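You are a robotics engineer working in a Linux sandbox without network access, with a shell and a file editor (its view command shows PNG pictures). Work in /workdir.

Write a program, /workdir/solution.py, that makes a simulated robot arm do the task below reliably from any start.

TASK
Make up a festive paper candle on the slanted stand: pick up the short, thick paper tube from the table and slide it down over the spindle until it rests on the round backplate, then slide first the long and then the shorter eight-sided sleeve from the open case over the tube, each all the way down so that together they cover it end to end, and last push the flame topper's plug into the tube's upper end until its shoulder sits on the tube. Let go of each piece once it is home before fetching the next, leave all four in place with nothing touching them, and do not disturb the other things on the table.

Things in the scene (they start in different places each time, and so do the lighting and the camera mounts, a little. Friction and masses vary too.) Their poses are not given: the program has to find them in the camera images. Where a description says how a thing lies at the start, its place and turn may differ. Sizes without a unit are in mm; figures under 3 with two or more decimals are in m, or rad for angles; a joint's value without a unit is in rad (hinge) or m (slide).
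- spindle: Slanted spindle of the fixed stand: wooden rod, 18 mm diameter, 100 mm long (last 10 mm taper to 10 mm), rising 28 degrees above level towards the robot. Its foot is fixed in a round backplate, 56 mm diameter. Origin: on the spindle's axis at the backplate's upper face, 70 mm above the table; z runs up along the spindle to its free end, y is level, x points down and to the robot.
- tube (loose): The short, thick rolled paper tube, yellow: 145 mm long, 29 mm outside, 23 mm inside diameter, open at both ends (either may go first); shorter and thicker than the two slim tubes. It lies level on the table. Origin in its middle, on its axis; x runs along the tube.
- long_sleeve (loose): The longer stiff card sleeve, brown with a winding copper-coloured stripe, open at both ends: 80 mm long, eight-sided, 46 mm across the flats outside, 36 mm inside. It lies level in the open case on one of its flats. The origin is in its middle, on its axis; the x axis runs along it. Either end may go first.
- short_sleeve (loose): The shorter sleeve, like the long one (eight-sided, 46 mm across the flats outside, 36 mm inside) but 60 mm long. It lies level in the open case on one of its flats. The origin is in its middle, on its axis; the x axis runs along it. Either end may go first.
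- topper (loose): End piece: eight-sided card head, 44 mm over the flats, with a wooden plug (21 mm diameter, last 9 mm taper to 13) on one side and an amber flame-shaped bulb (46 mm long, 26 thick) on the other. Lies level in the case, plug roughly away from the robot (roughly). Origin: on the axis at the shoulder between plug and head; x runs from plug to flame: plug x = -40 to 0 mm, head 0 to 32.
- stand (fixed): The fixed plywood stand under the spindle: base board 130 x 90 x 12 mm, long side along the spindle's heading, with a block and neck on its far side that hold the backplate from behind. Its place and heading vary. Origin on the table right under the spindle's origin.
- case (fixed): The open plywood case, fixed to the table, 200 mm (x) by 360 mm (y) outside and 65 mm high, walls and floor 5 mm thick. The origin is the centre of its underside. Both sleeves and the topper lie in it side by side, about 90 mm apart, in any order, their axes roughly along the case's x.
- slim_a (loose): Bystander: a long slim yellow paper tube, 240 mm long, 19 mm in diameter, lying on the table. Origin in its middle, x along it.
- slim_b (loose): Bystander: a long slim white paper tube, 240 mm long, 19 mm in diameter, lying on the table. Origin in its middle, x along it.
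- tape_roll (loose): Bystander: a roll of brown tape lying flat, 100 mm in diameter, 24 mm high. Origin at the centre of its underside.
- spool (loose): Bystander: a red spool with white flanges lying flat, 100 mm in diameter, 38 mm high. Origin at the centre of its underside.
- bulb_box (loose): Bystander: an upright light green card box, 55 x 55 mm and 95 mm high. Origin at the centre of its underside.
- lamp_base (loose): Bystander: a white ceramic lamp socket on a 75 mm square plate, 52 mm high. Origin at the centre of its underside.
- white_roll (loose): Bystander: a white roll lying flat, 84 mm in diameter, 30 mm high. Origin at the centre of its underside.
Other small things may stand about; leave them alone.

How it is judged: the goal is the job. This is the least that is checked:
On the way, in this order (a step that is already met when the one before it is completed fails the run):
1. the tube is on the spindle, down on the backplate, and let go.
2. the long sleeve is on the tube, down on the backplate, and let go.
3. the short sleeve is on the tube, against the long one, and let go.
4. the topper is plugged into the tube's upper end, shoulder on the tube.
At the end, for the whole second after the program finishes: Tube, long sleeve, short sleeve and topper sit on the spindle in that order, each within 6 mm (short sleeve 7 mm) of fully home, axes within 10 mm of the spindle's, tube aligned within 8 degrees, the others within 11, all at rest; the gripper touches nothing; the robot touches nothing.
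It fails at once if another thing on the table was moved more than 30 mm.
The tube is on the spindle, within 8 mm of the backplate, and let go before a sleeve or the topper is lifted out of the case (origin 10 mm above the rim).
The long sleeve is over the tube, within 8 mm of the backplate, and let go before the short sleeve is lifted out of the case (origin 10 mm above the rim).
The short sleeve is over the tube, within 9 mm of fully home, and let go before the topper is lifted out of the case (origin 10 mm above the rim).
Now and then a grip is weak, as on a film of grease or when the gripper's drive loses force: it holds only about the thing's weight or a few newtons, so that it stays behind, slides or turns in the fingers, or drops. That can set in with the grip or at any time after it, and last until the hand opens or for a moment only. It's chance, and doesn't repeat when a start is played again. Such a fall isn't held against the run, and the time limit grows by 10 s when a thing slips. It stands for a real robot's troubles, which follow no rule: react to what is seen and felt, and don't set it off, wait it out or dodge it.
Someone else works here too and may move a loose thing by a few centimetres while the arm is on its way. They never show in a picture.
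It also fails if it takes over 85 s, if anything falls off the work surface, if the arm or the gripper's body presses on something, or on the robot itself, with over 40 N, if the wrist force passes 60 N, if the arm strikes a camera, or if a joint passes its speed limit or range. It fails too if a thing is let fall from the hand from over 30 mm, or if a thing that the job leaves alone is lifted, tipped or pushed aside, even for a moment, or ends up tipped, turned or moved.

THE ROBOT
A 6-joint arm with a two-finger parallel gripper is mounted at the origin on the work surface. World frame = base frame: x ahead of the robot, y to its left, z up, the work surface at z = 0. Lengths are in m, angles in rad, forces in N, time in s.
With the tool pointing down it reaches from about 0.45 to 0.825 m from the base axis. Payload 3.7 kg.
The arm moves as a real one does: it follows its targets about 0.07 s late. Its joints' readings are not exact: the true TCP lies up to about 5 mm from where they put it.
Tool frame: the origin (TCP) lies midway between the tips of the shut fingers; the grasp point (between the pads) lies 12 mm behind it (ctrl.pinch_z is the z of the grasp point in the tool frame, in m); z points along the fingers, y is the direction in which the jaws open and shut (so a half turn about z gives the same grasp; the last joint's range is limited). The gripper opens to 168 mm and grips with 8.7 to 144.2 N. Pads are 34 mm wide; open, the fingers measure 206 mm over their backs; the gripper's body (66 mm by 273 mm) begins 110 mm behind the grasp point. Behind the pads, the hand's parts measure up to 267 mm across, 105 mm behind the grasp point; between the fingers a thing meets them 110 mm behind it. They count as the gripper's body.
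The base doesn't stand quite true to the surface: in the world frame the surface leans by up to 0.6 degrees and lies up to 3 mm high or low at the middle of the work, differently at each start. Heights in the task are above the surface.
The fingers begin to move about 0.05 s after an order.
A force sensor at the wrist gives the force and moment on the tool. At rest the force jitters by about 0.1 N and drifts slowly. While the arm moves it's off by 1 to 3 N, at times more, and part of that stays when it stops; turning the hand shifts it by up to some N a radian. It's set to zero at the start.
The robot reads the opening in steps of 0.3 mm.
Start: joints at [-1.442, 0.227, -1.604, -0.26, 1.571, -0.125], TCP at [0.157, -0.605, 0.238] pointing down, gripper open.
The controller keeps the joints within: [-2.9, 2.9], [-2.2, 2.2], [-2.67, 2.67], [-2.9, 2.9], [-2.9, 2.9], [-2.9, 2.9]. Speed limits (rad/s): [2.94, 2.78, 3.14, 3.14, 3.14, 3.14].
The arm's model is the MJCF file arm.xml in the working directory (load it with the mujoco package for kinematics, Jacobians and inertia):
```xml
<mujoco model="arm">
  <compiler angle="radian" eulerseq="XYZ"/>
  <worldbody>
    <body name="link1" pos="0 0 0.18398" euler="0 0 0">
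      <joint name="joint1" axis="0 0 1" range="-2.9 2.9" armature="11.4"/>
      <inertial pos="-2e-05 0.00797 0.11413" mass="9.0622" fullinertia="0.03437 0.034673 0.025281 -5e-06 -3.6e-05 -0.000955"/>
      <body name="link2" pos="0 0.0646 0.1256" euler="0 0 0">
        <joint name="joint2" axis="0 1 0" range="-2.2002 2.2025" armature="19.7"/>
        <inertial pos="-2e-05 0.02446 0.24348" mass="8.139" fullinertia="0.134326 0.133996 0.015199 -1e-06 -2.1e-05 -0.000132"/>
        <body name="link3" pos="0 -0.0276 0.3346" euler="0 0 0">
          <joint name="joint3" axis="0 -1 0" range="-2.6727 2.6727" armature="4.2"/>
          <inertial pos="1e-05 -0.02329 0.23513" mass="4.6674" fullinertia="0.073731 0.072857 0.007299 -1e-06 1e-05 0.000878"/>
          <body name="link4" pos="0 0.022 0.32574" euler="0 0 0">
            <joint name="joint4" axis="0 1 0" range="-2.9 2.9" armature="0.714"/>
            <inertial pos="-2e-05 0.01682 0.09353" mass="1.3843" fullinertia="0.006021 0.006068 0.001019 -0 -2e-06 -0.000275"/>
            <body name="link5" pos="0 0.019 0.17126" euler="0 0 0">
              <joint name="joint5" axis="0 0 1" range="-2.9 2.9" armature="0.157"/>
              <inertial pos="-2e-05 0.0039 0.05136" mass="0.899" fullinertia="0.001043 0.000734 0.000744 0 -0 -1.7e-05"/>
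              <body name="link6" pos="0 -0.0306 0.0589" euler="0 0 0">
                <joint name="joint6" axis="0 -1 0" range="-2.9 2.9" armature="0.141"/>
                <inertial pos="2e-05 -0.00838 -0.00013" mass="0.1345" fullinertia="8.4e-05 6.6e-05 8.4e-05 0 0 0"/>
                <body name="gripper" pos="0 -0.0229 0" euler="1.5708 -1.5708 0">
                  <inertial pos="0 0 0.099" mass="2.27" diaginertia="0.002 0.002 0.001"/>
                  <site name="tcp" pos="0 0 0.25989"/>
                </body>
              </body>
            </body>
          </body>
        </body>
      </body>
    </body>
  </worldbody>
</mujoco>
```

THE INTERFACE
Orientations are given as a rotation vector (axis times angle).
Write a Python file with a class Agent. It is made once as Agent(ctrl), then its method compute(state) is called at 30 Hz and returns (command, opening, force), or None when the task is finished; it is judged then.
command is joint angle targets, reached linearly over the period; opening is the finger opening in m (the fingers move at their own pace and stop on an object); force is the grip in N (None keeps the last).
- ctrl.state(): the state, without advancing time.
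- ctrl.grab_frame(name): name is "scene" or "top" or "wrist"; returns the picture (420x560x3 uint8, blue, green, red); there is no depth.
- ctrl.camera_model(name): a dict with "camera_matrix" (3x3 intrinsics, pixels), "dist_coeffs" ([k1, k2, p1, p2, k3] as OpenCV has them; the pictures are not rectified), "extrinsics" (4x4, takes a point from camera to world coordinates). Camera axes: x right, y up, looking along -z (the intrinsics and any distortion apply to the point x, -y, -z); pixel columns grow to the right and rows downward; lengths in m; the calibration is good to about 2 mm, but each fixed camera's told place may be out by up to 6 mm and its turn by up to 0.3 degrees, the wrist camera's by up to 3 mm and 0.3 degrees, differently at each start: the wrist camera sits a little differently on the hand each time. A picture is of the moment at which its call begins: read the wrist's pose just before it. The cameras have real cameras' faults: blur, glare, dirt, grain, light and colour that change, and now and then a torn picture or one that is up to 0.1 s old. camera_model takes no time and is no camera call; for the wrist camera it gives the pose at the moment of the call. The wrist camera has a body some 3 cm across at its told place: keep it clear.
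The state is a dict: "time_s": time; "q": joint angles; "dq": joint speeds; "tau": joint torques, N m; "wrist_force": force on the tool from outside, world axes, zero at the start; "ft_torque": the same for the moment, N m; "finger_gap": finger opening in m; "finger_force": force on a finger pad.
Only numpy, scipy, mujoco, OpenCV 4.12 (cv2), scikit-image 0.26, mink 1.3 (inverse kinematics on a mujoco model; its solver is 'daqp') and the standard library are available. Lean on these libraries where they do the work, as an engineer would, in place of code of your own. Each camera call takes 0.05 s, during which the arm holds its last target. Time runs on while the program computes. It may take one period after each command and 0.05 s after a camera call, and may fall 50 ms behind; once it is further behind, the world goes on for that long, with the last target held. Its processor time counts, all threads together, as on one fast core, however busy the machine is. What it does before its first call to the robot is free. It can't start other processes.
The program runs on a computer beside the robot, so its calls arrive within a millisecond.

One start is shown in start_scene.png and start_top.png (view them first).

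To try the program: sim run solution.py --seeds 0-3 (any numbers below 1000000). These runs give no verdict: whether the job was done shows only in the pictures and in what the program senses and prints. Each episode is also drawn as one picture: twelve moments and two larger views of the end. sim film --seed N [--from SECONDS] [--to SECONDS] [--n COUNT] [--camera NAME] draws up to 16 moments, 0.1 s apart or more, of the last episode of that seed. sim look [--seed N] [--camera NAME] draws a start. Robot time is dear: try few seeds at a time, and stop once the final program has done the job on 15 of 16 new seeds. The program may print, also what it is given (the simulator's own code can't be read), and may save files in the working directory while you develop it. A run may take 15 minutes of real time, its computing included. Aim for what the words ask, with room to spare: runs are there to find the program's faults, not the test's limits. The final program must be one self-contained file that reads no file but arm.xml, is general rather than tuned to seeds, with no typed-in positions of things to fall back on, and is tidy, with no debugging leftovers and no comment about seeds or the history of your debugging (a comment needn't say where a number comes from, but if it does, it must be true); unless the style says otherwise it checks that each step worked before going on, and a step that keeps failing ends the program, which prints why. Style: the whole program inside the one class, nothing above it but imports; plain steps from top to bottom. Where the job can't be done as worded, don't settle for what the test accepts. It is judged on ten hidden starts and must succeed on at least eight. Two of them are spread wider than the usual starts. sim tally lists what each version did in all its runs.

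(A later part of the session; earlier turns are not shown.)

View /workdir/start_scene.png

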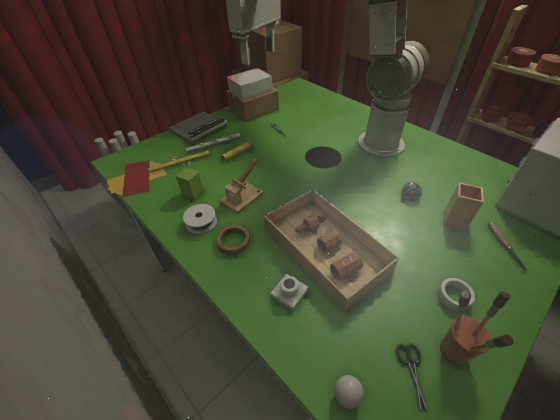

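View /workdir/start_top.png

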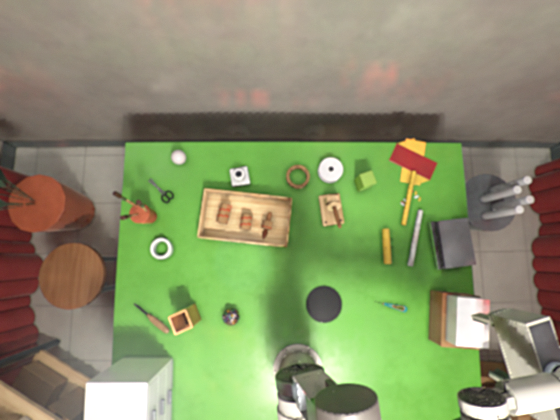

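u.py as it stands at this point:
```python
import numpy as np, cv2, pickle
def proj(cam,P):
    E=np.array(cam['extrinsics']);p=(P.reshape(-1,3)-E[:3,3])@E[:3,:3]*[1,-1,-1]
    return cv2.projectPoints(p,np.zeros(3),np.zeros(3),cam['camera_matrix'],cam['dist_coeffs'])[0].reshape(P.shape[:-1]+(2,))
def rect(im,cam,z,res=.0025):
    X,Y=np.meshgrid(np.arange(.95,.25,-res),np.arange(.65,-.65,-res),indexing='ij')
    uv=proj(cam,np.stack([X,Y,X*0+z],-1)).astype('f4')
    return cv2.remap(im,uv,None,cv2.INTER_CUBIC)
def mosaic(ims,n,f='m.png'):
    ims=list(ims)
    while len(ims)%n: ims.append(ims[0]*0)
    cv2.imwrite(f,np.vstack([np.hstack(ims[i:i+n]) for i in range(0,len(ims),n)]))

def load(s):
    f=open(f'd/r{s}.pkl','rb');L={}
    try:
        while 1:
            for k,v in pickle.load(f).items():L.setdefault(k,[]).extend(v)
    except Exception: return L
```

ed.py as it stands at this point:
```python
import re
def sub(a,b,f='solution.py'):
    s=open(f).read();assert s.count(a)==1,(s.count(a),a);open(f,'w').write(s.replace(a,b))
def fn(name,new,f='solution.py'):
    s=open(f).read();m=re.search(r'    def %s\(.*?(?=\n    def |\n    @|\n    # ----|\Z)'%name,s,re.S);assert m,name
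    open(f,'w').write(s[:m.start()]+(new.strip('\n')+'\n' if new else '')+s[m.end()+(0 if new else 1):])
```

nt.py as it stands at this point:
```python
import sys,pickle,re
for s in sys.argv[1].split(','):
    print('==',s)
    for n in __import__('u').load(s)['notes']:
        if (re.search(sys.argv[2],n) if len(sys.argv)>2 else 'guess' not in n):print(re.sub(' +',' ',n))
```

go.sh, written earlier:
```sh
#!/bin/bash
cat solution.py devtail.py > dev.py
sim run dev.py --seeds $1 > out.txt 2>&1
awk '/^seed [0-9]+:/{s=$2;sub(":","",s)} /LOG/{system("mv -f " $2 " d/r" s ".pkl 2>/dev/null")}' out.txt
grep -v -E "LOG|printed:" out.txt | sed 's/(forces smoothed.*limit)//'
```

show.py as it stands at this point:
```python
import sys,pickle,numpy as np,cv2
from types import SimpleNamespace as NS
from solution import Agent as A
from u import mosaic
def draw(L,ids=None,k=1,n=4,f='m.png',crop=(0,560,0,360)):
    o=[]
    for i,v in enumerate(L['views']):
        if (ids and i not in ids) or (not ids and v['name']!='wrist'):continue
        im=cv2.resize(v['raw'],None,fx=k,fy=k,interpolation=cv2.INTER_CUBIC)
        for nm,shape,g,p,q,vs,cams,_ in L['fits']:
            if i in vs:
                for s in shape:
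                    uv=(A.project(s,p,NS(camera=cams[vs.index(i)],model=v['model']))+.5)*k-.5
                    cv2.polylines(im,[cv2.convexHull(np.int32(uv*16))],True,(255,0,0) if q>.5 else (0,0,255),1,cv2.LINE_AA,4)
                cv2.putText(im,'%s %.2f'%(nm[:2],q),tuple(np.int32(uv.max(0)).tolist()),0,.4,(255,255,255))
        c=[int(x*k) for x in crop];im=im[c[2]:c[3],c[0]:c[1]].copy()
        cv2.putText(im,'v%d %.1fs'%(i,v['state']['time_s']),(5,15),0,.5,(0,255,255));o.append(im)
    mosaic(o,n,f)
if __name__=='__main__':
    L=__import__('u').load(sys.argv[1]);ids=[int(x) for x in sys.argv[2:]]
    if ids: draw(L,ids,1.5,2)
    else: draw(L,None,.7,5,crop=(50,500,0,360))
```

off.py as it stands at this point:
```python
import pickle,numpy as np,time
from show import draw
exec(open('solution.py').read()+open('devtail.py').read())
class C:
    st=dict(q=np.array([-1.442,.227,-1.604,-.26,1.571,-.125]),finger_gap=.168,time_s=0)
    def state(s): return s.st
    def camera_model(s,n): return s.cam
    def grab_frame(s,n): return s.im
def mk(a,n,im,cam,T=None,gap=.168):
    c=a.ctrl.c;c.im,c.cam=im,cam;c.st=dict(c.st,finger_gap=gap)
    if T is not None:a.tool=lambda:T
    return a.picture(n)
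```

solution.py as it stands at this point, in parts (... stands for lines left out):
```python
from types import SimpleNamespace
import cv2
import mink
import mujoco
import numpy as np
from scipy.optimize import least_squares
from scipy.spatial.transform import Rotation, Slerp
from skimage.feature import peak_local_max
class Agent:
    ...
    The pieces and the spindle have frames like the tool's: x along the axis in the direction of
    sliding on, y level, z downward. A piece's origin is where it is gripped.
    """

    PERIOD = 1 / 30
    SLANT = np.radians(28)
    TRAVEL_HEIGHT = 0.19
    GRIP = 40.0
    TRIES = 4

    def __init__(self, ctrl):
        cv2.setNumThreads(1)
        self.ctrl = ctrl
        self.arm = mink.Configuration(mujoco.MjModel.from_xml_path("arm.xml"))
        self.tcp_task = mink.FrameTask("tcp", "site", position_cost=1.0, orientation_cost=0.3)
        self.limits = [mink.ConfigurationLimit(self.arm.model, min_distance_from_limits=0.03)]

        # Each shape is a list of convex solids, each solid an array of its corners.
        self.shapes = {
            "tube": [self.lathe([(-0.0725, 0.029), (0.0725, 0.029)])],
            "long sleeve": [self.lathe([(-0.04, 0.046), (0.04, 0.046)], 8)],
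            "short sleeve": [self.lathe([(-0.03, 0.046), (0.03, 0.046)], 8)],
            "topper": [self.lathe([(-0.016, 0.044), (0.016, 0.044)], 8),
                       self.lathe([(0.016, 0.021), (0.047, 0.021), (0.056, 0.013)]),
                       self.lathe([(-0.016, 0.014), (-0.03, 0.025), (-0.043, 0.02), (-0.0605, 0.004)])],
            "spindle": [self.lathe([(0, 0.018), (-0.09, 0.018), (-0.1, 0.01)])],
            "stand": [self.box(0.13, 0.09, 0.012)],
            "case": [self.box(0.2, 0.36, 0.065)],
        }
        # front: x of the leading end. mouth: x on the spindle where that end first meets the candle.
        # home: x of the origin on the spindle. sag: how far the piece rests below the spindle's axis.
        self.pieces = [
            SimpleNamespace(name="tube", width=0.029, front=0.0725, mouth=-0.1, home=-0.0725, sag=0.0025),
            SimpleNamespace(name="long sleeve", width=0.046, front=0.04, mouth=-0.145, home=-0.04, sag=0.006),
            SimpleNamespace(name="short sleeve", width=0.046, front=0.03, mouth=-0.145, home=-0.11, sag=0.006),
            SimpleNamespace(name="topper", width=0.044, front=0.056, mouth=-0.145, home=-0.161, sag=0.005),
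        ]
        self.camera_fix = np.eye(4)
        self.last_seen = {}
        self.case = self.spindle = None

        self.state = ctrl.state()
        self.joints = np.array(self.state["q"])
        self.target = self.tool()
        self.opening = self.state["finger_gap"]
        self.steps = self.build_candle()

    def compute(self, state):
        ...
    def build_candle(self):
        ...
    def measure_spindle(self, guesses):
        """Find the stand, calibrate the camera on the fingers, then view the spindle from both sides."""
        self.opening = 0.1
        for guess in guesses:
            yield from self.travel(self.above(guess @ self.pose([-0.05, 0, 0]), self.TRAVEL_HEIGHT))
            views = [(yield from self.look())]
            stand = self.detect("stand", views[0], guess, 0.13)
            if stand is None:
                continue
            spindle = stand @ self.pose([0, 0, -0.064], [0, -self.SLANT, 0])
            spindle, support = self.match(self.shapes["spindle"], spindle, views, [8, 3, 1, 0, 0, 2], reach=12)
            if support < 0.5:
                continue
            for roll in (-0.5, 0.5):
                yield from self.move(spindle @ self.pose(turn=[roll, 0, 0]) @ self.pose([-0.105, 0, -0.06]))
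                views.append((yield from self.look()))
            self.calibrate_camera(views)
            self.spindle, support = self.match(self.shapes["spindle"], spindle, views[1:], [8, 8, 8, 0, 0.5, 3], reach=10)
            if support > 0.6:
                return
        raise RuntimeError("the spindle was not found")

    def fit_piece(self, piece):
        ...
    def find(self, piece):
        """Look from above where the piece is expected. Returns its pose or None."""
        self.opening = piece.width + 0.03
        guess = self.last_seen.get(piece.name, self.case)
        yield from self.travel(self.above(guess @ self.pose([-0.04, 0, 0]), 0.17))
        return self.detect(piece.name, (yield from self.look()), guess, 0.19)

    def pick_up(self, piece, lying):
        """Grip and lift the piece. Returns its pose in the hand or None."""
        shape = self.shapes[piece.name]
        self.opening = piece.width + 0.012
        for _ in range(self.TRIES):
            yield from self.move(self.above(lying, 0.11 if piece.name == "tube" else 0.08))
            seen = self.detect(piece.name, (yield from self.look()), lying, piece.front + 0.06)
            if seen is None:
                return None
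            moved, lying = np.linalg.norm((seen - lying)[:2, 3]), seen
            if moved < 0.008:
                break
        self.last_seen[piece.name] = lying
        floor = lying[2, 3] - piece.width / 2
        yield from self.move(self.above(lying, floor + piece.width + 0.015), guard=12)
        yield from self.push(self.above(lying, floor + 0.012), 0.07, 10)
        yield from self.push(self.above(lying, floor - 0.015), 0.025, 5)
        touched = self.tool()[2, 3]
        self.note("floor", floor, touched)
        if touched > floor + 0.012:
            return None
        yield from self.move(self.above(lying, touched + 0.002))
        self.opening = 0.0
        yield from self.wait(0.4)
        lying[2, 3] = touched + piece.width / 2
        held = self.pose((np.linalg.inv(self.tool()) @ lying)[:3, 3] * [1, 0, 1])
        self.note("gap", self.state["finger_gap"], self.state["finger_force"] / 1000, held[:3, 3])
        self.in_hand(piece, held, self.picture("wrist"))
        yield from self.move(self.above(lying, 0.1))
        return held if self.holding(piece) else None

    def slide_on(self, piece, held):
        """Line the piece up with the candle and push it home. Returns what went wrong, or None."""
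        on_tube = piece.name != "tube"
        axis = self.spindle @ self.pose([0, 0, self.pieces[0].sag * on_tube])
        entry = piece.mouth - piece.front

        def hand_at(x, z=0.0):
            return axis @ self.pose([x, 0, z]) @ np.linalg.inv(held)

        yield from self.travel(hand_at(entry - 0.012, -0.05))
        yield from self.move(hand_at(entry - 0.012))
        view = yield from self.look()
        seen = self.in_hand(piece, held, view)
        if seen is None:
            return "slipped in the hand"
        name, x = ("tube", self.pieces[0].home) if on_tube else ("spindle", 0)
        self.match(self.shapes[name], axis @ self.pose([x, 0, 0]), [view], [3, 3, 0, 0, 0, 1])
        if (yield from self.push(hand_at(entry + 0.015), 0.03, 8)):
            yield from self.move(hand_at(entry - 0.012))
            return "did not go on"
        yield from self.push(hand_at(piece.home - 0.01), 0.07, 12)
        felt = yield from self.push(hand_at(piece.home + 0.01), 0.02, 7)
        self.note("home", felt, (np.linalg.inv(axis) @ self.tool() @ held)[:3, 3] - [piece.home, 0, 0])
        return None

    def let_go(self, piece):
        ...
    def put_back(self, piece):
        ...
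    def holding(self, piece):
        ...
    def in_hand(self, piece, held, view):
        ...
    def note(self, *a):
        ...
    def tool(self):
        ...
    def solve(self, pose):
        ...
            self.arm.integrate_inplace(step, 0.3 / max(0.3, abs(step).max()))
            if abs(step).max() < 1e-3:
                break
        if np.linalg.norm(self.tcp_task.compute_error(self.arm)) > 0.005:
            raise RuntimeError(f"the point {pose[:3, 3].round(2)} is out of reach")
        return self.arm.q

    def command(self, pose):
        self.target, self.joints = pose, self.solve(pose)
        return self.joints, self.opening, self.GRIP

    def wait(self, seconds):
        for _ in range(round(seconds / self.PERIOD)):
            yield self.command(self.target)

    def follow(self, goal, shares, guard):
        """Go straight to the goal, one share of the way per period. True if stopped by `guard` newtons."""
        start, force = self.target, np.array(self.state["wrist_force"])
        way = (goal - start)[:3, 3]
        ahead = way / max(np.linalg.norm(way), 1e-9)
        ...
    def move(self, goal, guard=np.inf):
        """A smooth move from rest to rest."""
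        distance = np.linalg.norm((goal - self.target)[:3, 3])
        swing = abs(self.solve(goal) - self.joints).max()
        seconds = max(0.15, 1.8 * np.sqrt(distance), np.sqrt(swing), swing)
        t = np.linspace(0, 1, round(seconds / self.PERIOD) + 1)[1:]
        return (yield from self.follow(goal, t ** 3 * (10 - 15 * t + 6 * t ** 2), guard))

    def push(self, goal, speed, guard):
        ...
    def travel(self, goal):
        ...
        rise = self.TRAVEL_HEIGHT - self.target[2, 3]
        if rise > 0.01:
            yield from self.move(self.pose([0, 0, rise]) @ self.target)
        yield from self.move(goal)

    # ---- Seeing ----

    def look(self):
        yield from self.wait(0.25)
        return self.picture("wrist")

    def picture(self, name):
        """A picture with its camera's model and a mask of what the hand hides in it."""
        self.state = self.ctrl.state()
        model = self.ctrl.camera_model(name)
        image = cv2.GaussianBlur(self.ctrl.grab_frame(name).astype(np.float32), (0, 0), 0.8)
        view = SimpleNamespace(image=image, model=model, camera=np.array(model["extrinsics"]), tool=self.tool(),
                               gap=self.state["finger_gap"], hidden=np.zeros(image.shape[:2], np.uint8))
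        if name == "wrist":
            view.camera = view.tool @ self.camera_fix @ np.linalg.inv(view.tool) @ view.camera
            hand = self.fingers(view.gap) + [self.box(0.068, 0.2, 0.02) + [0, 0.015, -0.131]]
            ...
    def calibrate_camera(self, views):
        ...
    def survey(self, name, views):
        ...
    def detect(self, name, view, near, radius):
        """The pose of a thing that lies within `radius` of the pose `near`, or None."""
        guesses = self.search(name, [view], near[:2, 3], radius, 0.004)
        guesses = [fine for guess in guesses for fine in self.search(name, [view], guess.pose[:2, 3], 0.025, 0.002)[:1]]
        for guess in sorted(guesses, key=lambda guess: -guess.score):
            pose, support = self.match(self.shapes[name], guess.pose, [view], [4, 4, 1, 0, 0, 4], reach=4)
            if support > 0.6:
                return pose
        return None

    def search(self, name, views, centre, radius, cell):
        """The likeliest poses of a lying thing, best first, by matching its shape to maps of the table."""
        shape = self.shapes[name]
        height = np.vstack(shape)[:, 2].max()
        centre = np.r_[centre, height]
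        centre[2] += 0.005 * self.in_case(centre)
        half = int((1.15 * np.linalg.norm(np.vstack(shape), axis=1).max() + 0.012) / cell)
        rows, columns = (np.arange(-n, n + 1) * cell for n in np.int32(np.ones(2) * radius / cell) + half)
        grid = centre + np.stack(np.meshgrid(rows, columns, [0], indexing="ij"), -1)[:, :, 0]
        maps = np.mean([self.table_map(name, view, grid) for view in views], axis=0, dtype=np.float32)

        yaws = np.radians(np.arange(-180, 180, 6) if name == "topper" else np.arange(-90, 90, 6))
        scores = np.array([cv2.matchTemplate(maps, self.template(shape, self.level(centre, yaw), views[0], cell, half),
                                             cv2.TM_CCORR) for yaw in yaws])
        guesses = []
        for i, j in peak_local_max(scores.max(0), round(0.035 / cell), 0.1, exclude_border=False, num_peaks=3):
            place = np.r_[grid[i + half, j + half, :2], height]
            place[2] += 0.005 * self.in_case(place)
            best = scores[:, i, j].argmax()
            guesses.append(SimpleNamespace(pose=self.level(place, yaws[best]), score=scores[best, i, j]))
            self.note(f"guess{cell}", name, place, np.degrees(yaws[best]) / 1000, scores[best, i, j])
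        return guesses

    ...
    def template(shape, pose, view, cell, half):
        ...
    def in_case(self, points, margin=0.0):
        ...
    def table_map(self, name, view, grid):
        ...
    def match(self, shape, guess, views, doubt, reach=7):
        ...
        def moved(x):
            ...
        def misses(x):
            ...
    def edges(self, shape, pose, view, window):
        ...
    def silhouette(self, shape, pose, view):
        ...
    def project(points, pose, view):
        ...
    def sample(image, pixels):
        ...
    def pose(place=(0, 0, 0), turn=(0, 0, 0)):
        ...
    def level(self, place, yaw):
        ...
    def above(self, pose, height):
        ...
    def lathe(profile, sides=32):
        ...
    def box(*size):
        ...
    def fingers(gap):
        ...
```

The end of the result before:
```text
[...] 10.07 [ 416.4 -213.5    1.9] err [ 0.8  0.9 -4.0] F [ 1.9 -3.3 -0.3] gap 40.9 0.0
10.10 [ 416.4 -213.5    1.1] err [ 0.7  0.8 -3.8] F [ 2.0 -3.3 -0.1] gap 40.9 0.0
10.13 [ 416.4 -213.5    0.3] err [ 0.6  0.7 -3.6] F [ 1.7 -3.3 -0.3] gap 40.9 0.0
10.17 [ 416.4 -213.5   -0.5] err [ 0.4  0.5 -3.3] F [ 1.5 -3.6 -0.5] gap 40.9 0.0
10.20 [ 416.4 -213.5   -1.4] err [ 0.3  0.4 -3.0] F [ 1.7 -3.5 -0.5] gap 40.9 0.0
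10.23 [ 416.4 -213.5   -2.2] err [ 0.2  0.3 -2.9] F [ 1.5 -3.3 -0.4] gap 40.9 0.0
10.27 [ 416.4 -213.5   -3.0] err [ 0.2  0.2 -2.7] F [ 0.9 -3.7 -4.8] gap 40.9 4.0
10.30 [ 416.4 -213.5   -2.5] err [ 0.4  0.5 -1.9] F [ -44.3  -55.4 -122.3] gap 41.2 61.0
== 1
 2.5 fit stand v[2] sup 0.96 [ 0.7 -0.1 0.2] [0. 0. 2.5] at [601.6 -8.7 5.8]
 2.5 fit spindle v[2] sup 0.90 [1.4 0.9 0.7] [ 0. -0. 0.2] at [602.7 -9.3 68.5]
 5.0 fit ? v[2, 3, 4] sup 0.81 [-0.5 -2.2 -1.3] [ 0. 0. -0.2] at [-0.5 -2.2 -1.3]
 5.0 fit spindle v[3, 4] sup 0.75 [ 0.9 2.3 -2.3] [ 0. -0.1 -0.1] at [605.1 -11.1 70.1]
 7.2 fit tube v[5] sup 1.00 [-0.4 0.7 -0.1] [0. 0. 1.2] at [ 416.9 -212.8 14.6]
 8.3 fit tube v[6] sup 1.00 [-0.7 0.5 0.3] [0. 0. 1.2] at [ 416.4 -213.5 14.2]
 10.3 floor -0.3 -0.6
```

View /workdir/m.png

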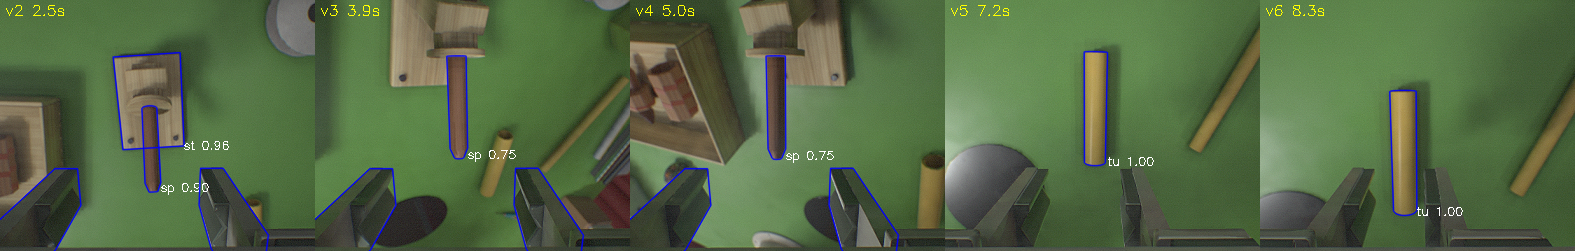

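```bash
cd /workdir; cat > idn.py <<'E'
from u import *
import mujoco,sys
from scipy.interpolate import CubicSpline
np.set_printoptions(precision=4,suppress=True,linewidth=200)
m=mujoco.MjModel.from_xml_path('arm.xml');d=mujoco.MjData(m)
K=load(sys.argv[1])['ticks'][:-3]
t=np.array([k[0]['time_s'] for k in K]);q=np.array([k[0]['q'] for k in K]);u=np.array([k[2] for k in K])
from scipy.signal import lsim
from scipy.optimize import least_squares
tt=np.arange(t[0],t[-1],.005)
tu=np.c_[t+1e-4,t+1/30-1e-4].ravel();
img=np.full((1200,1600,3),255,'u1')
for j in range(6):
    U=np.interp(tt,tu,np.c_[np.r_[u[0,j],u[:-1,j]],u[:,j]].ravel())-u[0,j]
    def r(p):
        w,z,dl,b,c=p;y=lsim(([c,b*2*z*w,w*w],[1,2*z*w,w*w]),np.interp(tt-dl,tt,U),tt-tt[0])[1]
        return np.interp(t,tt,y)+u[0,j]-q[:,j]
    s=least_squares(r,[14,.4,.05,.5,0]);print(j,s.x,np.std(s.fun)*1e3)
    e=q[:,j]-u[0,j]-np.interp(t-.07,tt,U);acc=np.interp(t-.07,t,np.gradient(np.gradient(u[:,j],t),t))
    for y,c in((e*5000,(0,0,255)),(s.fun*5000,(0,150,0)),(-acc*8,(255,0,0)),(e*0,(0,0,0))):cv2.polylines(img,[np.int32(np.c_[t*150,100+200*j-y])],False,c)
cv2.imwrite('m.png',img)
E
python idn.py 1
```

View /workdir/m.png

```text
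== 1
 2.5 fit stand v[2] sup 0.96 [ 0.7 -0.1 0.2] [0. 0. 2.5] at [601.6 -8.7 5.8]
 2.5 fit spindle v[2] sup 0.90 [1.4 0.9 0.7] [ 0. -0. 0.2] at [602.7 -9.3 68.5]
 5.0 fit ? v[2, 3, 4] sup 0.81 [-0.5 -2.2 -1.3] [ 0. 0. -0.2] at [-0.5 -2.2 -1.3]
 5.0 fit spindle v[3, 4] sup 0.75 [ 0.9 2.3 -2.3] [ 0. -0.1 -0.1] at [605.1 -11.1 70.1]
 7.2 fit tube v[5] sup 1.00 [-0.4 0.7 -0.1] [0. 0. 1.2] at [ 416.9 -212.8 14.6]
 8.3 fit tube v[6] sup 1.00 [-0.7 0.5 0.3] [0. 0. 1.2] at [ 416.4 -213.5 14.2]
 10.3 floor -0.3 -0.6
0 [15.0905  0.5306 -0.0225 -0.2625  0.0006] 1.15031934198791
1 [16.4444  0.453   0.005  -0.1383  0.0117] 1.64801927250729
2 [20.509   1.8129  0.0538  0.9317 -0.0959] 1.2427995187707117
3 [22.4495  0.9789  0.0566  0.8817  0.8485] 0.5958031614989076
4 [2.1017 3.0033 0.0528 0.9974 0.8233] 0.457600485738473
5 [29.7248  1.0202  0.0637  0.95    1.4294] 0.4672995198001988
  self.num, self.den = normalize(*system)
```

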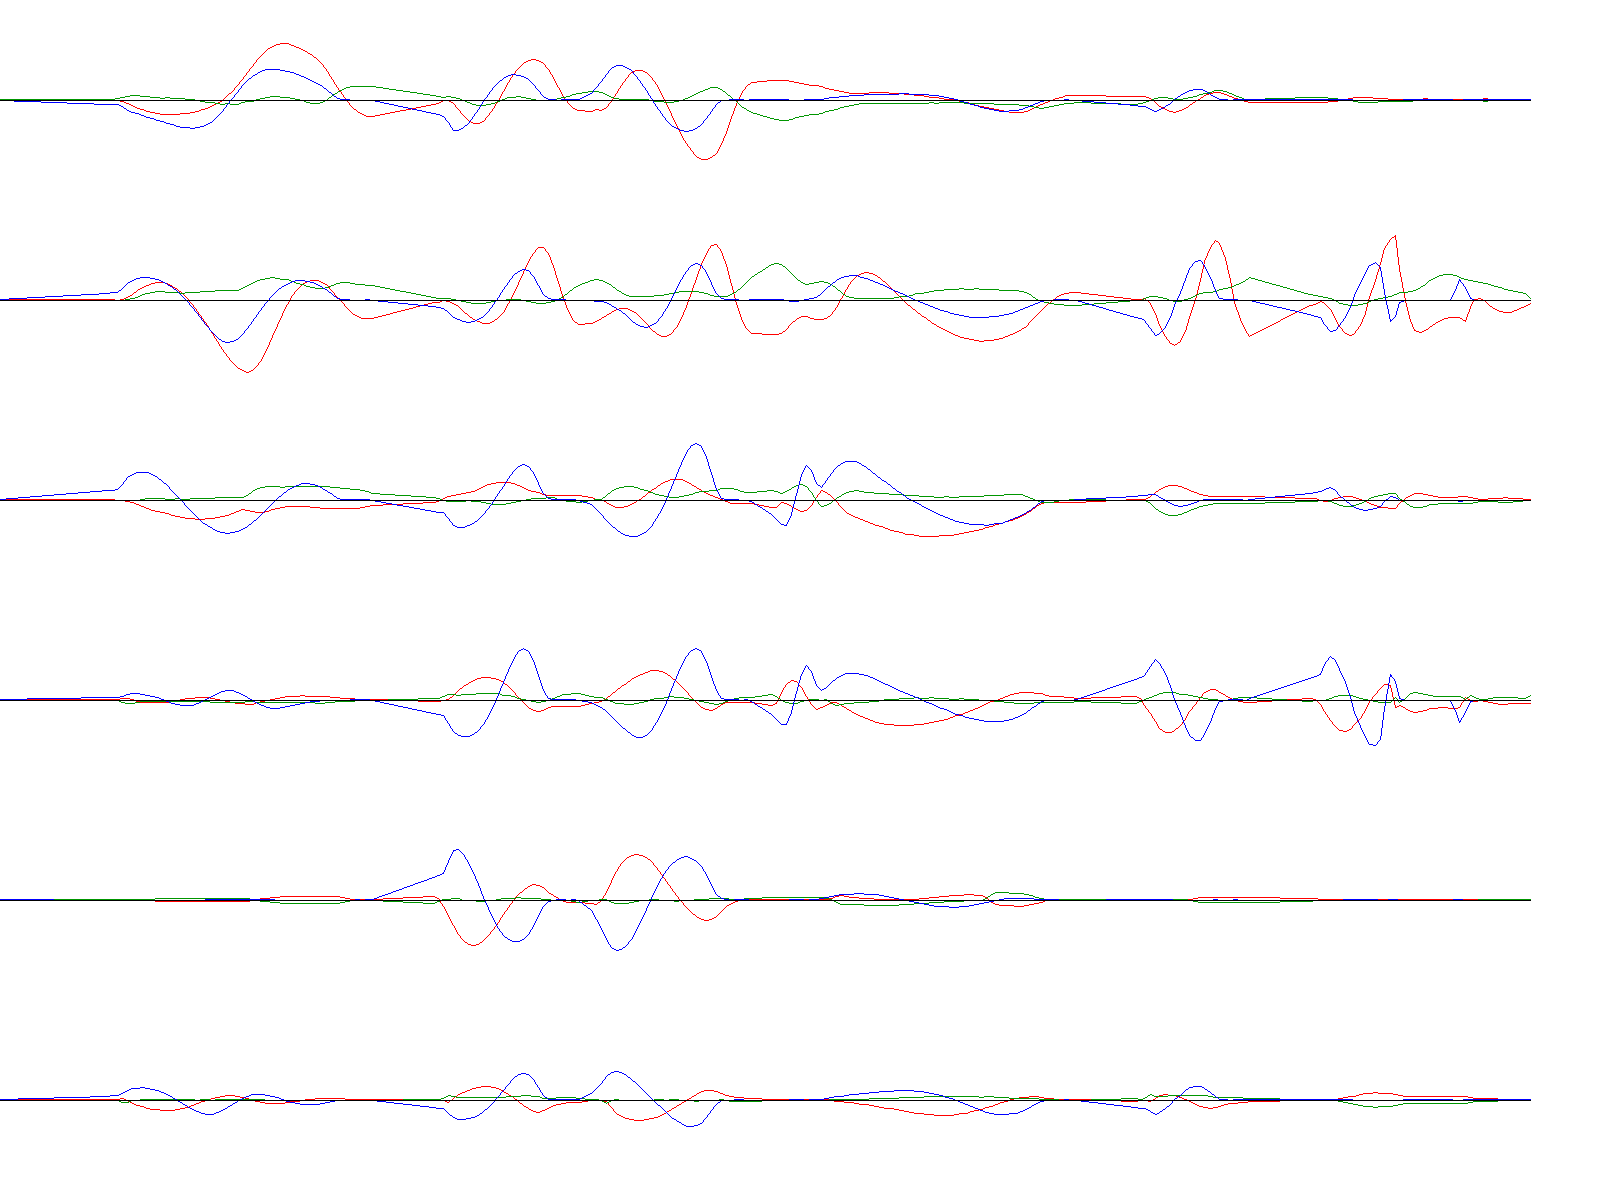

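```bash
cd /workdir; python - <<'E'
from ed import *
sub('from types','from collections import deque\nfrom types')
sub('GRIP = 40.0','GRIP = 20.0')
sub('''        self.target = self.tool()
''','''        self.recent = deque([self.joints] * 5, maxlen=5)
        self.target = self.tool()
''')
sub('''        self.case = self.spindle = None
''','''        self.case = self.spindle = None
        self.table_height = 0.0
''')
sub('''            if support > 0.6:
                return
''','''            if support > 0.6:
                self.table_height = self.spindle[2, 3] - 0.07
                return
''')
sub('height = np.vstack(shape)[:, 2].max()','height = self.table_height + np.vstack(shape)[:, 2].max()')
sub('[4, 4, 1, 0, 0, 4]','[4, 4, 2.5, 0, 0, 4]')
fn('command','''
    def command(self, pose):
        """The command for a tool pose. Leading the two heavy joints by their acceleration stops them ringing."""
        self.target, self.joints = pose, self.solve(pose)
        self.recent.append(self.joints)
        lead = (self.recent[0] - 2 * self.recent[2] + self.recent[4]) * [0.4, 0.4, 0, 0, 0, 0]
        return self.joints + lead, self.opening, self.GRIP
''')
sub('max(0.15, 1.8 * np.sqrt(distance), np.sqrt(swing), swing)','max(0.2 + 1.7 * np.sqrt(distance), 1.1 * np.sqrt(swing), swing)')
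fn('look','''
    def look(self):
        """A wrist picture, once the hand has stood still for as long as a picture may be old."""
        places = []
        while len(places) < 4 or len(places) < 20 and np.ptp(places[-4:], axis=0).max() > 0.0004:
            yield self.command(self.target)
            places.append(self.tool()[:3, 3])
        return self.picture("wrist")
''')
sub('guess, 0.19)','guess, 0.16)')
fn('pick_up','''
    def pick_up(self, piece, lying):
        """Grip and lift the piece. Returns its pose in the hand or None."""
        self.opening = piece.width + 0.012
        if not self.in_case(lying[:3, 3]):
            yield from self.move(self.above(lying, 0.12))
        yield from self.move(self.above(lying, lying[2, 3] + piece.width / 2 + 0.025))
        seen = self.detect(piece.name, (yield from self.look()), lying, 0.02)
        if seen is None or np.linalg.norm((seen - lying)[:2, 3]) > 0.01:
            return None
        self.last_seen[piece.name] = lying = seen
        yield from self.move(self.above(lying, lying[2, 3] - piece.width / 2 + 0.008), guard=10)
        yield from self.wait(0.1)
        self.opening = 0.0
        yield from self.wait(0.3)
        view = yield from self.look()
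        held = self.pose((np.linalg.inv(self.tool()) @ lying)[:3, 3] * [1, 0, 1])
        self.note("gap", self.state["finger_gap"], self.state["finger_force"] / 1000, held[:3, 3])
        self.in_hand(piece, held, view)
        yield from self.move(self.above(lying, self.TRAVEL_HEIGHT))
        self.in_hand(piece, held, self.picture("wrist"))
        return held if self.holding(piece) else None
''')
sub('''        if (yield from self.push(hand_at(entry + 0.015), 0.03, 8)):
''','''        if (yield from self.push(hand_at(entry + 0.022), 0.025, 8)):
''')
sub('''        yield from self.push(hand_at(piece.home - 0.01), 0.07, 12)
        felt = yield from self.push(hand_at(piece.home + 0.01), 0.02, 7)
''','''        yield from self.probe()
        yield from self.move(hand_at(piece.home - 0.006), 12)
        felt = yield from self.push(hand_at(piece.home + 0.008), 0.012, 6)
''')
open('devtail.py','a').write('''    def probe(s):
        T=s.target;out=[]
        for d in([0,0,1],[0,0,-1],[0,1,0],[0,-1,0]):
            yield from s.wait(.2)
            yield from s.push(T@s.pose(np.array(d)*.009),.008,2.5);out.append((np.linalg.inv(T)@s.tool())[:3,3]@np.abs(d))
            yield from s.move(T)
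        s.note('PROBE z,y',out,'centre',[np.mean(out[:2]),np.mean(out[2:])])
''')
E
./go.sh 0-1; python nt.py 0,1; python show.py 1
```

View /workdir/m.png

```text
seed 0: ran (77.95 s, 2.33 s of it while the program computed)
  peaks : {'wrist_N': 18.38, 'joint_speed': 0.71}
    21.3 s: the tube is home.
    40.5 s: the long sleeve is home.
    59.3 s: the short sleeve is home.
    76.6 s: the topper is home.
seed 1: ran (77.56 s, 2.34 s of it while the program computed)
  peaks : {'wrist_N': 18.42, 'joint_speed': 0.63}
    21.4 s: the tube is home.
    40.6 s: the long sleeve is home.
    58.9 s: the short sleeve is home.
    76.2 s: the topper is home.
seed 0 drawn, picture: /workdir/pics/film_23_0.png
seed 1 drawn, picture: /workdir/pics/film_23_1.png
2 run
== 0
 2.5 fit stand v[2] sup 0.97 [ 0.8 0.5 -0.8] [ 0. 0. -1.5] at [ 644.6 -120.7 6.8]
 2.5 fit spindle v[2] sup 0.99 [0.9 1. 0.7] [0. 0. 0.2] at [ 644.8 -121.8 69.8]
 5.6 fit ? v[2, 3, 4] sup 0.81 [-0.9 0.7 -1.6] [ 0. 0. -0.1] at [-0.9 0.7 -1.6]
 5.6 fit spindle v[3, 4] sup 0.92 [ 1.7 -0.6 -2.5] [-0. -0.1 -0.2] at [ 647.5 -122. 71.2]
 7.4 fit tube v[5] sup 1.00 [-0.6 -0.7 0.2] [ 0. 0. -2.3] at [ 469.6 -332.1 15.5]
 9.2 fit tube v[6] sup 1.00 [-0.1 0.9 1.4] [ 0. 0. -2.3] at [ 469.3 -333. 14.3]
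 10.4 gap 27.7 20.0 [-0.3 -0. -5.6]
 10.4 fit tube v[7] sup 1.00 [ 0.3 -0.3 1.7] [-0. -1.4 0.2] at [ 469.6 -333. 12.6]
 11.4 fit tube v[8] sup 1.00 [ 0. -0.2 4.8] [-0. -0.2 0. ] at [ 470. -333.7 192.5]
 13.4 fit tube v[9] sup 1.00 [-0.2 -0.4 7. ] [ 0. -1.3 -0.1] at [488.2 -75.2 152.7]
 13.4 fit spindle v[9] sup 0.77 [ 0.5 -0.1 0. ] [-0. 0. -0.1] at [ 648. -122. 70.9]
 18.6 PROBE z,y [ 1.7 -4. 2.8 -2.4] centre [-1.2 0.2]
 19.8 home True [-0.9 -0. 0.1]
 21.3 fit tube v[10] sup 0.95 [ 2.4 -0.3 -2.2] [-20.5 -0.6 -0. ] at [ 588.1 -104.2 103.9]
 23.6 fit long sleeve v[11] sup 1.00 [-0.6 -0.1 1.7] [0. 0. 0.1] at [495.4 496.1 27.5]
 24.9 fit long sleeve v[12] sup 0.96 [-0.7 0.5 0.6] [0. 0. 0.2] at [496.7 495.6 28.5]
 26.2 gap 45.8 20.0 [ -0.1 0. -14.3]
 26.2 fit long sleeve v[13] sup 0.86 [ 0.6 0.1 -1.8] [-0. -0.8 -0.3] at [497.3 495.5 30.3]
 27.1 fit long sleeve v[14] sup 1.00 [ 0.6 0. -1. ] [-0. -0.4 -0.3] at [498.5 496.5 208.1]
 29.6 fit long sleeve v[15] sup 1.00 [ 0.2 -0.1 -0.4] [-0. -0.4 -0.3] at [480.3 -72.1 162.4]
 29.6 fit tube v[15] sup 0.56 [ 1. -0.3 -0. ] [-0. -0. 0.1] at [ 585.9 -103.5 102.7]
 37.8 PROBE z,y [ 8.2 -8.3 8.3 -8.2] centre [-0. 0.1]
 39.0 home True [-0.9 0.1 -0.4]
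 40.5 fit long sleeve v[16] sup 0.93 [-1.2 -0.7 2.4] [ 1.1 -0.4 0. ] at [ 609.1 -109.9 83.1]
 42.9 fit short sleeve v[17] sup 0.91 [0.1 1. 1.2] [0. 0. 2.1] at [502.2 401.1 28. ]
 44.2 fit short sleeve v[18] sup 0.99 [-1.3 -0.4 1. ] [0. 0. 1.9] at [502.8 401.4 28.2]
 45.4 gap 45.8 20.0 [ -0.5 0. -13.9]
 45.4 fit short sleeve v[19] sup 0.88 [ 1. -0.1 -2.3] [-0. -0.9 0.2] at [503.8 401.8 30.4]
 46.3 fit short sleeve v[20] sup 1.00 [ 0.3 -0.1 -0.2] [ 0. -0.2 -0.1] at [503.6 401.9 205.9]
 48.6 fit short sleeve v[21] sup 1.00 [ 0.1 -0.2 0.3] [ 0. -0.5 0. ] at [488.3 -74.3 157.2]
 48.6 fit tube v[21] sup 0.54 [ 1.2 1.7 -0. ] [-0. 0. 1.] at [ 585.6 -105.5 102.5]
 56.8 PROBE z,y [ 7.5 -8.4 8.2 -8.1] centre [-0.4 0. ]
 57.8 home True [-0.9 0. -0.2]
 59.3 fit short sleeve v[22] sup 0.91 [-3. -0.5 -0.2] [ 0.1 0.1 -0.1] at [549.4 -92.5 119.3]
 61.4 fit topper v[23] sup 0.80 [ 0.1 -0.4 0.9] [0. 0. 2.3] at [492. 312.4 27.2]
 63.0 fit topper v[24] sup 0.89 [-0.5 1.4 1.3] [0. 0. 2.6] at [491.9 312.9 26.9]
 64.4 gap 43.8 20.0 [ -0.6 0. -12.8]
 64.4 fit topper v[25] sup 0.92 [ 0.4 -0.3 2.4] [-0. 1.7 -0. ] at [492.2 313.4 24.4]
 65.3 fit topper v[26] sup 0.96 [ 1.2 -0.2 0. ] [ 0. -0.6 -0. ] at [493.4 313.7 204.5]
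 67.5 fit topper v[27] sup 0.95 [ 0.8 -0.3 0.6] [-0. -0.4 0.1] at [466.8 -67.9 168.9]
 67.5 fit tube v[27] sup 0.75 [0.6 2. 0. ] [-0. -0. -0.7] at [ 585. -105.7 102.8]
 74.4 PROBE z,y [ 4.5 -6.4 5.9 -5.6] centre [-0.9 0.1]
 75.2 home True [-2.2 0.1 -0.2]
 76.6 fit topper v[28] sup 0.78 [-2.1 -1. 0.6] [ 7.7 0.3 -1.7] at [507.2 -79.5 143. ]
== 1
 2.5 fit stand v[2] sup 0.96 [ 0.8 -0.2 0.4] [0. 0. 2.6] at [601.7 -8.6 5.6]
 2.5 fit spindle v[2] sup 0.96 [1.2 1. 0.7] [-0. 0. 0.1] at [602.7 -9.4 68.4]
 5.4 fit ? v[2, 3, 4] sup 0.82 [-0.5 -2.2 -0.9] [ 0. 0. -0.1] at [-0.5 -2.2 -0.9]
 5.4 fit spindle v[3, 4] sup 0.85 [ 0.9 2. -2.4] [ 0. -0.1 -0.2] at [605. -10.8 70.1]
 7.6 fit tube v[5] sup 0.99 [-0.3 0.8 -0.4] [0. 0. 1.1] at [ 417. -212.8 15. ]
 9.4 fit tube v[6] sup 1.00 [-0.3 0.9 0.3] [0. 0. 1.1] at [ 417. -213.8 14.3]
 10.7 gap 27.7 20.0 [-0.5 -0. -5.4]
 10.7 fit tube v[7] sup 1.00 [ 0.3 -0.2 1.8] [ 0. -2.3 0.2] at [ 417.4 -214. 12.5]
 11.7 fit tube v[8] sup 1.00 [-0.3 -0.2 4.4] [ 0. -0.7 0.2] at [ 417.1 -214.6 192.3]
 13.5 fit tube v[9] sup 1.00 [-0.3 -0.1 4.4] [ 0. -1.5 -0.1] at [446. -55.4 154. ]
 13.5 fit spindle v[9] sup 0.96 [ 0.9 -0.1 -0. ] [-0. 0. -0.1] at [605.8 -10.5 69.7]
 18.7 PROBE z,y [ 2.7 -3. 2.7 -2.6] centre [-0.1 0. ]
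 19.9 home True [-0.4 0.1 0. ]
 21.4 fit tube v[10] sup 0.99 [-4.1 -0.1 0.2] [-2.6 -0.2 -0.1] at [538.7 -29.1 103.8]
 23.4 fit long sleeve v[11] sup 0.97 [-0.1 -1. 0.7] [0. 0. 1.] at [475.7 185. 27.4]
 24.8 fit long sleeve v[12] sup 0.96 [-0.7 -0.6 3.1] [0. 0. 1.5] at [474.9 185.4 25. ]
 26.1 gap 45.8 20.0 [ -1. 0. -13.6]
 26.1 fit long sleeve v[13] sup 0.98 [ 0.5 0.1 -0.5] [-0. -0. -0.2] at [475.4 185.5 25.5]
 27.1 fit long sleeve v[14] sup 1.00 [ 1.2 0. -1.9] [-0. 0.1 0.1] at [475.7 185.5 206.2]
 29.0 fit long sleeve v[15] sup 1.00 [ 1.1 -0. -1.5] [ 0. -1.2 0. ] at [438.2 -56.6 162.1]
 29.0 fit tube v[15] sup 0.79 [ 1.1 0. -0. ] [-0. 0. 0.2] at [543.2 -27.9 101.5]
 37.2 PROBE z,y [ 8.4 -8.5 8.4 -8.3] centre [-0. 0.]
 39.2 home True [7.1 0. 0. ]
 40.6 fit long sleeve v[16] sup 0.86 [-1.4 -0.6 2.6] [-0.4 -0.4 -0. ] at [565.7 -21.1 82. ]
 42.7 fit short sleeve v[17] sup 1.00 [0.5 0.7 2. ] [ 0. 0. -2.5] at [452.6 367.4 26.1]
 44.0 fit short sleeve v[18] sup 0.90 [-1.1 -0.1 2.7] [ 0. 0. -1.8] at [453.5 367.3 25.4]
 45.2 gap 45.8 19.9 [ -0.5 0. -13.9]
 45.2 fit short sleeve v[19] sup 0.88 [ 0.6 -0.1 -2.5] [ 0. -0.7 -0.2] at [454. 367.8 27.8]
 46.2 fit short sleeve v[20] sup 1.00 [ 0.1 -0. -0. ] [ 0. -1. -0.3] at [454.1 368.1 205.7]
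 48.4 fit short sleeve v[21] sup 0.97 [-0.2 -0.2 0.5] [-0. -1.6 -0.3] at [444.7 -54.6 156.2]
 48.4 fit tube v[21] sup 0.69 [ 1.4 1.4 -0. ] [-0. 0. 0.5] at [543.8 -29.2 101.4]
 56.4 PROBE z,y [ 6.6 -8.5 8.3 -8.1] centre [-0.9 0.1]
 57.5 home True [-0.5 0.1 -0. ]
 58.9 fit short sleeve v[22] sup 0.82 [-1.2 -0.1 0.4] [-0.6 0.1 -0.2] at [507.6 -37.7 116.9]
 60.9 fit topper v[23] sup 0.82 [-1.1 0.1 1.4] [0. 0. 2.] at [434.9 275.8 25.7]
 62.4 fit topper v[24] sup 0.62 [-1.2 0.8 2. ] [0. 0. 0.5] at [435.8 276.9 25. ]
 63.8 gap 44.0 20.0 [ -0.4 0. -13.1]
 63.8 fit topper v[25] sup 0.77 [-1.8 -1.2 8.1] [-0. -1.3 0.1] at [433.9 278. 16.9]
 64.8 fit topper v[26] sup 0.95 [0. 0.1 1. ] [ 0. -1.7 0.5] at [436.9 277.4 203.9]
 66.8 fit topper v[27] sup 0.92 [0.2 0.1 0.1] [ 0. -0.5 0.8] at [423.2 -60.9 168.7]
 66.8 fit tube v[27] sup 0.72 [ 0.8 1.8 -0. ] [-0. -0. -0.1] at [543.5 -29.8 101.7]
 73.8 PROBE z,y [ 3.3 -8.3 5.6 -6.8] centre [-2.5 -0.6]
 74.7 home True [-0.7 0. 0.1]
 76.2 fit topper v[28] sup 0.72 [-2. -0.2 0. ] [-0.6 -0.4 1. ] at [464.1 -49.6 142.5]
== 1
 2.5 fit stand v[2] sup 0.96 [ 0.8 -0.2 0.4] [0. 0. 2.6] at [601.7 -8.6 5.6]
 2.5 fit spindle v[2] sup 0.96 [1.2 1. 0.7] [-0. 0. 0.1] at [602.7 -9.4 68.4]
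 5.4 fit ? v[2, 3, 4] sup 0.82 [-0.5 -2.2 -0.9] [ 0. 0. -0.1] at [-0.5 -2.2 -0.9]
 5.4 fit spindle v[3, 4] sup 0.85 [ 0.9 2. -2.4] [ 0. -0.1 -0.2] at [605. -10.8 70.1]
 7.6 fit tube v[5] sup 0.99 [-0.3 0.8 -0.4] [0. 0. 1.1] at [ 417. -212.8 15. ]
 9.4 fit tube v[6] sup 1.00 [-0.3 0.9 0.3] [0. 0. 1.1] at [ 417. -213.8 14.3]
 10.7 gap 27.7 20.0 [-0.5 -0. -5.4]
 10.7 fit tube v[7] sup 1.00 [ 0.3 -0.2 1.8] [ 0. -2.3 0.2] at [ 417.4 -214. 12.5]
 11.7 fit tube v[8] sup 1.00 [-0.3 -0.2 4.4] [ 0. -0.7 0.2] at [ 417.1 -214.6 192.3]
 13.5 fit tube v[9] sup 1.00 [-0.3 -0.1 4.4] [ 0. -1.5 -0.1] at [446. -55.4 154. ]
 13.5 fit spindle v[9] sup 0.96 [ 0.9 -0.1 -0. ] [-0. 0. -0.1] at [605.8 -10.5 69.7]
 18.7 PROBE z,y [ 2.7 -3. 2.7 -2.6] centre [-0.1 0. ]
 19.9 home True [-0.4 0.1 0. ]
 21.4 fit tube v[10] sup 0.99 [-4.1 -0.1 0.2] [-2.6 -0.2 -0.1] at [538.7 -29.1 103.8]
 23.4 fit long sleeve v[11] sup 0.97 [-0.1 -1. 0.7] [0. 0. 1.] at [475.7 185. 27.4]
 24.8 fit long sleeve v[12] sup 0.96 [-0.7 -0.6 3.1] [0. 0. 1.5] at [474.9 185.4 25. ]
 26.1 gap 45.8 20.0 [ -1. 0. -13.6]
 26.1 fit long sleeve v[13] sup 0.98 [ 0.5 0.1 -0.5] [-0. -0. -0.2] at [475.4 185.5 25.5]
 27.1 fit long sleeve v[14] sup 1.00 [ 1.2 0. -1.9] [-0. 0.1 0.1] at [475.7 185.5 206.2]
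 29.0 fit long sleeve v[15] sup 1.00 [ 1.1 -0. -1.5] [ 0. -1.2 0. ] at [438.2 -56.6 162.1]
 29.0 fit tube v[15] sup 0.79 [ 1.1 0. -0. ] [-0. 0. 0.2] at [543.2 -27.9 101.5]
 37.2 PROBE z,y [ 8.4 -8.5 8.4 -8.3] centre [-0. 0.]
 39.2 home True [7.1 0. 0. ]
 40.6 fit long sleeve v[16] sup 0.86 [-1.4 -0.6 2.6] [-0.4 -0.4 -0. ] at [565.7 -21.1 82. ]
 42.7 fit short sleeve v[17] sup 1.00 [0.5 0.7 2. ] [ 0. 0. -2.5] at [452.6 367.4 26.1]
 44.0 fit short sleeve v[18] sup 0.90 [-1.1 -0.1 2.7] [ 0. 0. -1.8] at [453.5 367.3 25.4]
 45.2 gap 45.8 19.9 [ -0.5 0. -13.9]
 45.2 fit short sleeve v[19] sup 0.88 [ 0.6 -0.1 -2.5] [ 0. -0.7 -0.2] at [454. 367.8 27.8]
 46.2 fit short sleeve v[20] sup 1.00 [ 0.1 -0. -0. ] [ 0. -1. -0.3] at [454.1 368.1 205.7]
 48.4 fit short sleeve v[21] sup 0.97 [-0.2 -0.2 0.5] [-0. -1.6 -0.3] at [444.7 -54.6 156.2]
 48.4 fit tube v[21] sup 0.69 [ 1.4 1.4 -0. ] [-0. 0. 0.5] at [543.8 -29.2 101.4]
 56.4 PROBE z,y [ 6.6 -8.5 8.3 -8.1] centre [-0.9 0.1]
 57.5 home True [-0.5 0.1 -0. ]
 58.9 fit short sleeve v[22] sup 0.82 [-1.2 -0.1 0.4] [-0.6 0.1 -0.2] at [507.6 -37.7 116.9]
 60.9 fit topper v[23] sup 0.82 [-1.1 0.1 1.4] [0. 0. 2.] at [434.9 275.8 25.7]
 62.4 fit topper v[24] sup 0.62 [-1.2 0.8 2. ] [0. 0. 0.5] at [435.8 276.9 25. ]
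 63.8 gap 44.0 20.0 [ -0.4 0. -13.1]
 63.8 fit topper v[25] sup 0.77 [-1.8 -1.2 8.1] [-0. -1.3 0.1] at [433.9 278. 16.9]
 64.8 fit topper v[26] sup 0.95 [0. 0.1 1. ] [ 0. -1.7 0.5] at [436.9 277.4 203.9]
 66.8 fit topper v[27] sup 0.92 [0.2 0.1 0.1] [ 0. -0.5 0.8] at [423.2 -60.9 168.7]
 66.8 fit tube v[27] sup 0.72 [ 0.8 1.8 -0. ] [-0. -0. -0.1] at [543.5 -29.8 101.7]
 73.8 PROBE z,y [ 3.3 -8.3 5.6 -6.8] centre [-2.5 -0.6]
 74.7 home True [-0.7 0. 0.1]
 76.2 fit topper v[28] sup 0.72 [-2. -0.2 0. ] [-0.6 -0.4 1. ] at [464.1 -49.6 142.5]
```

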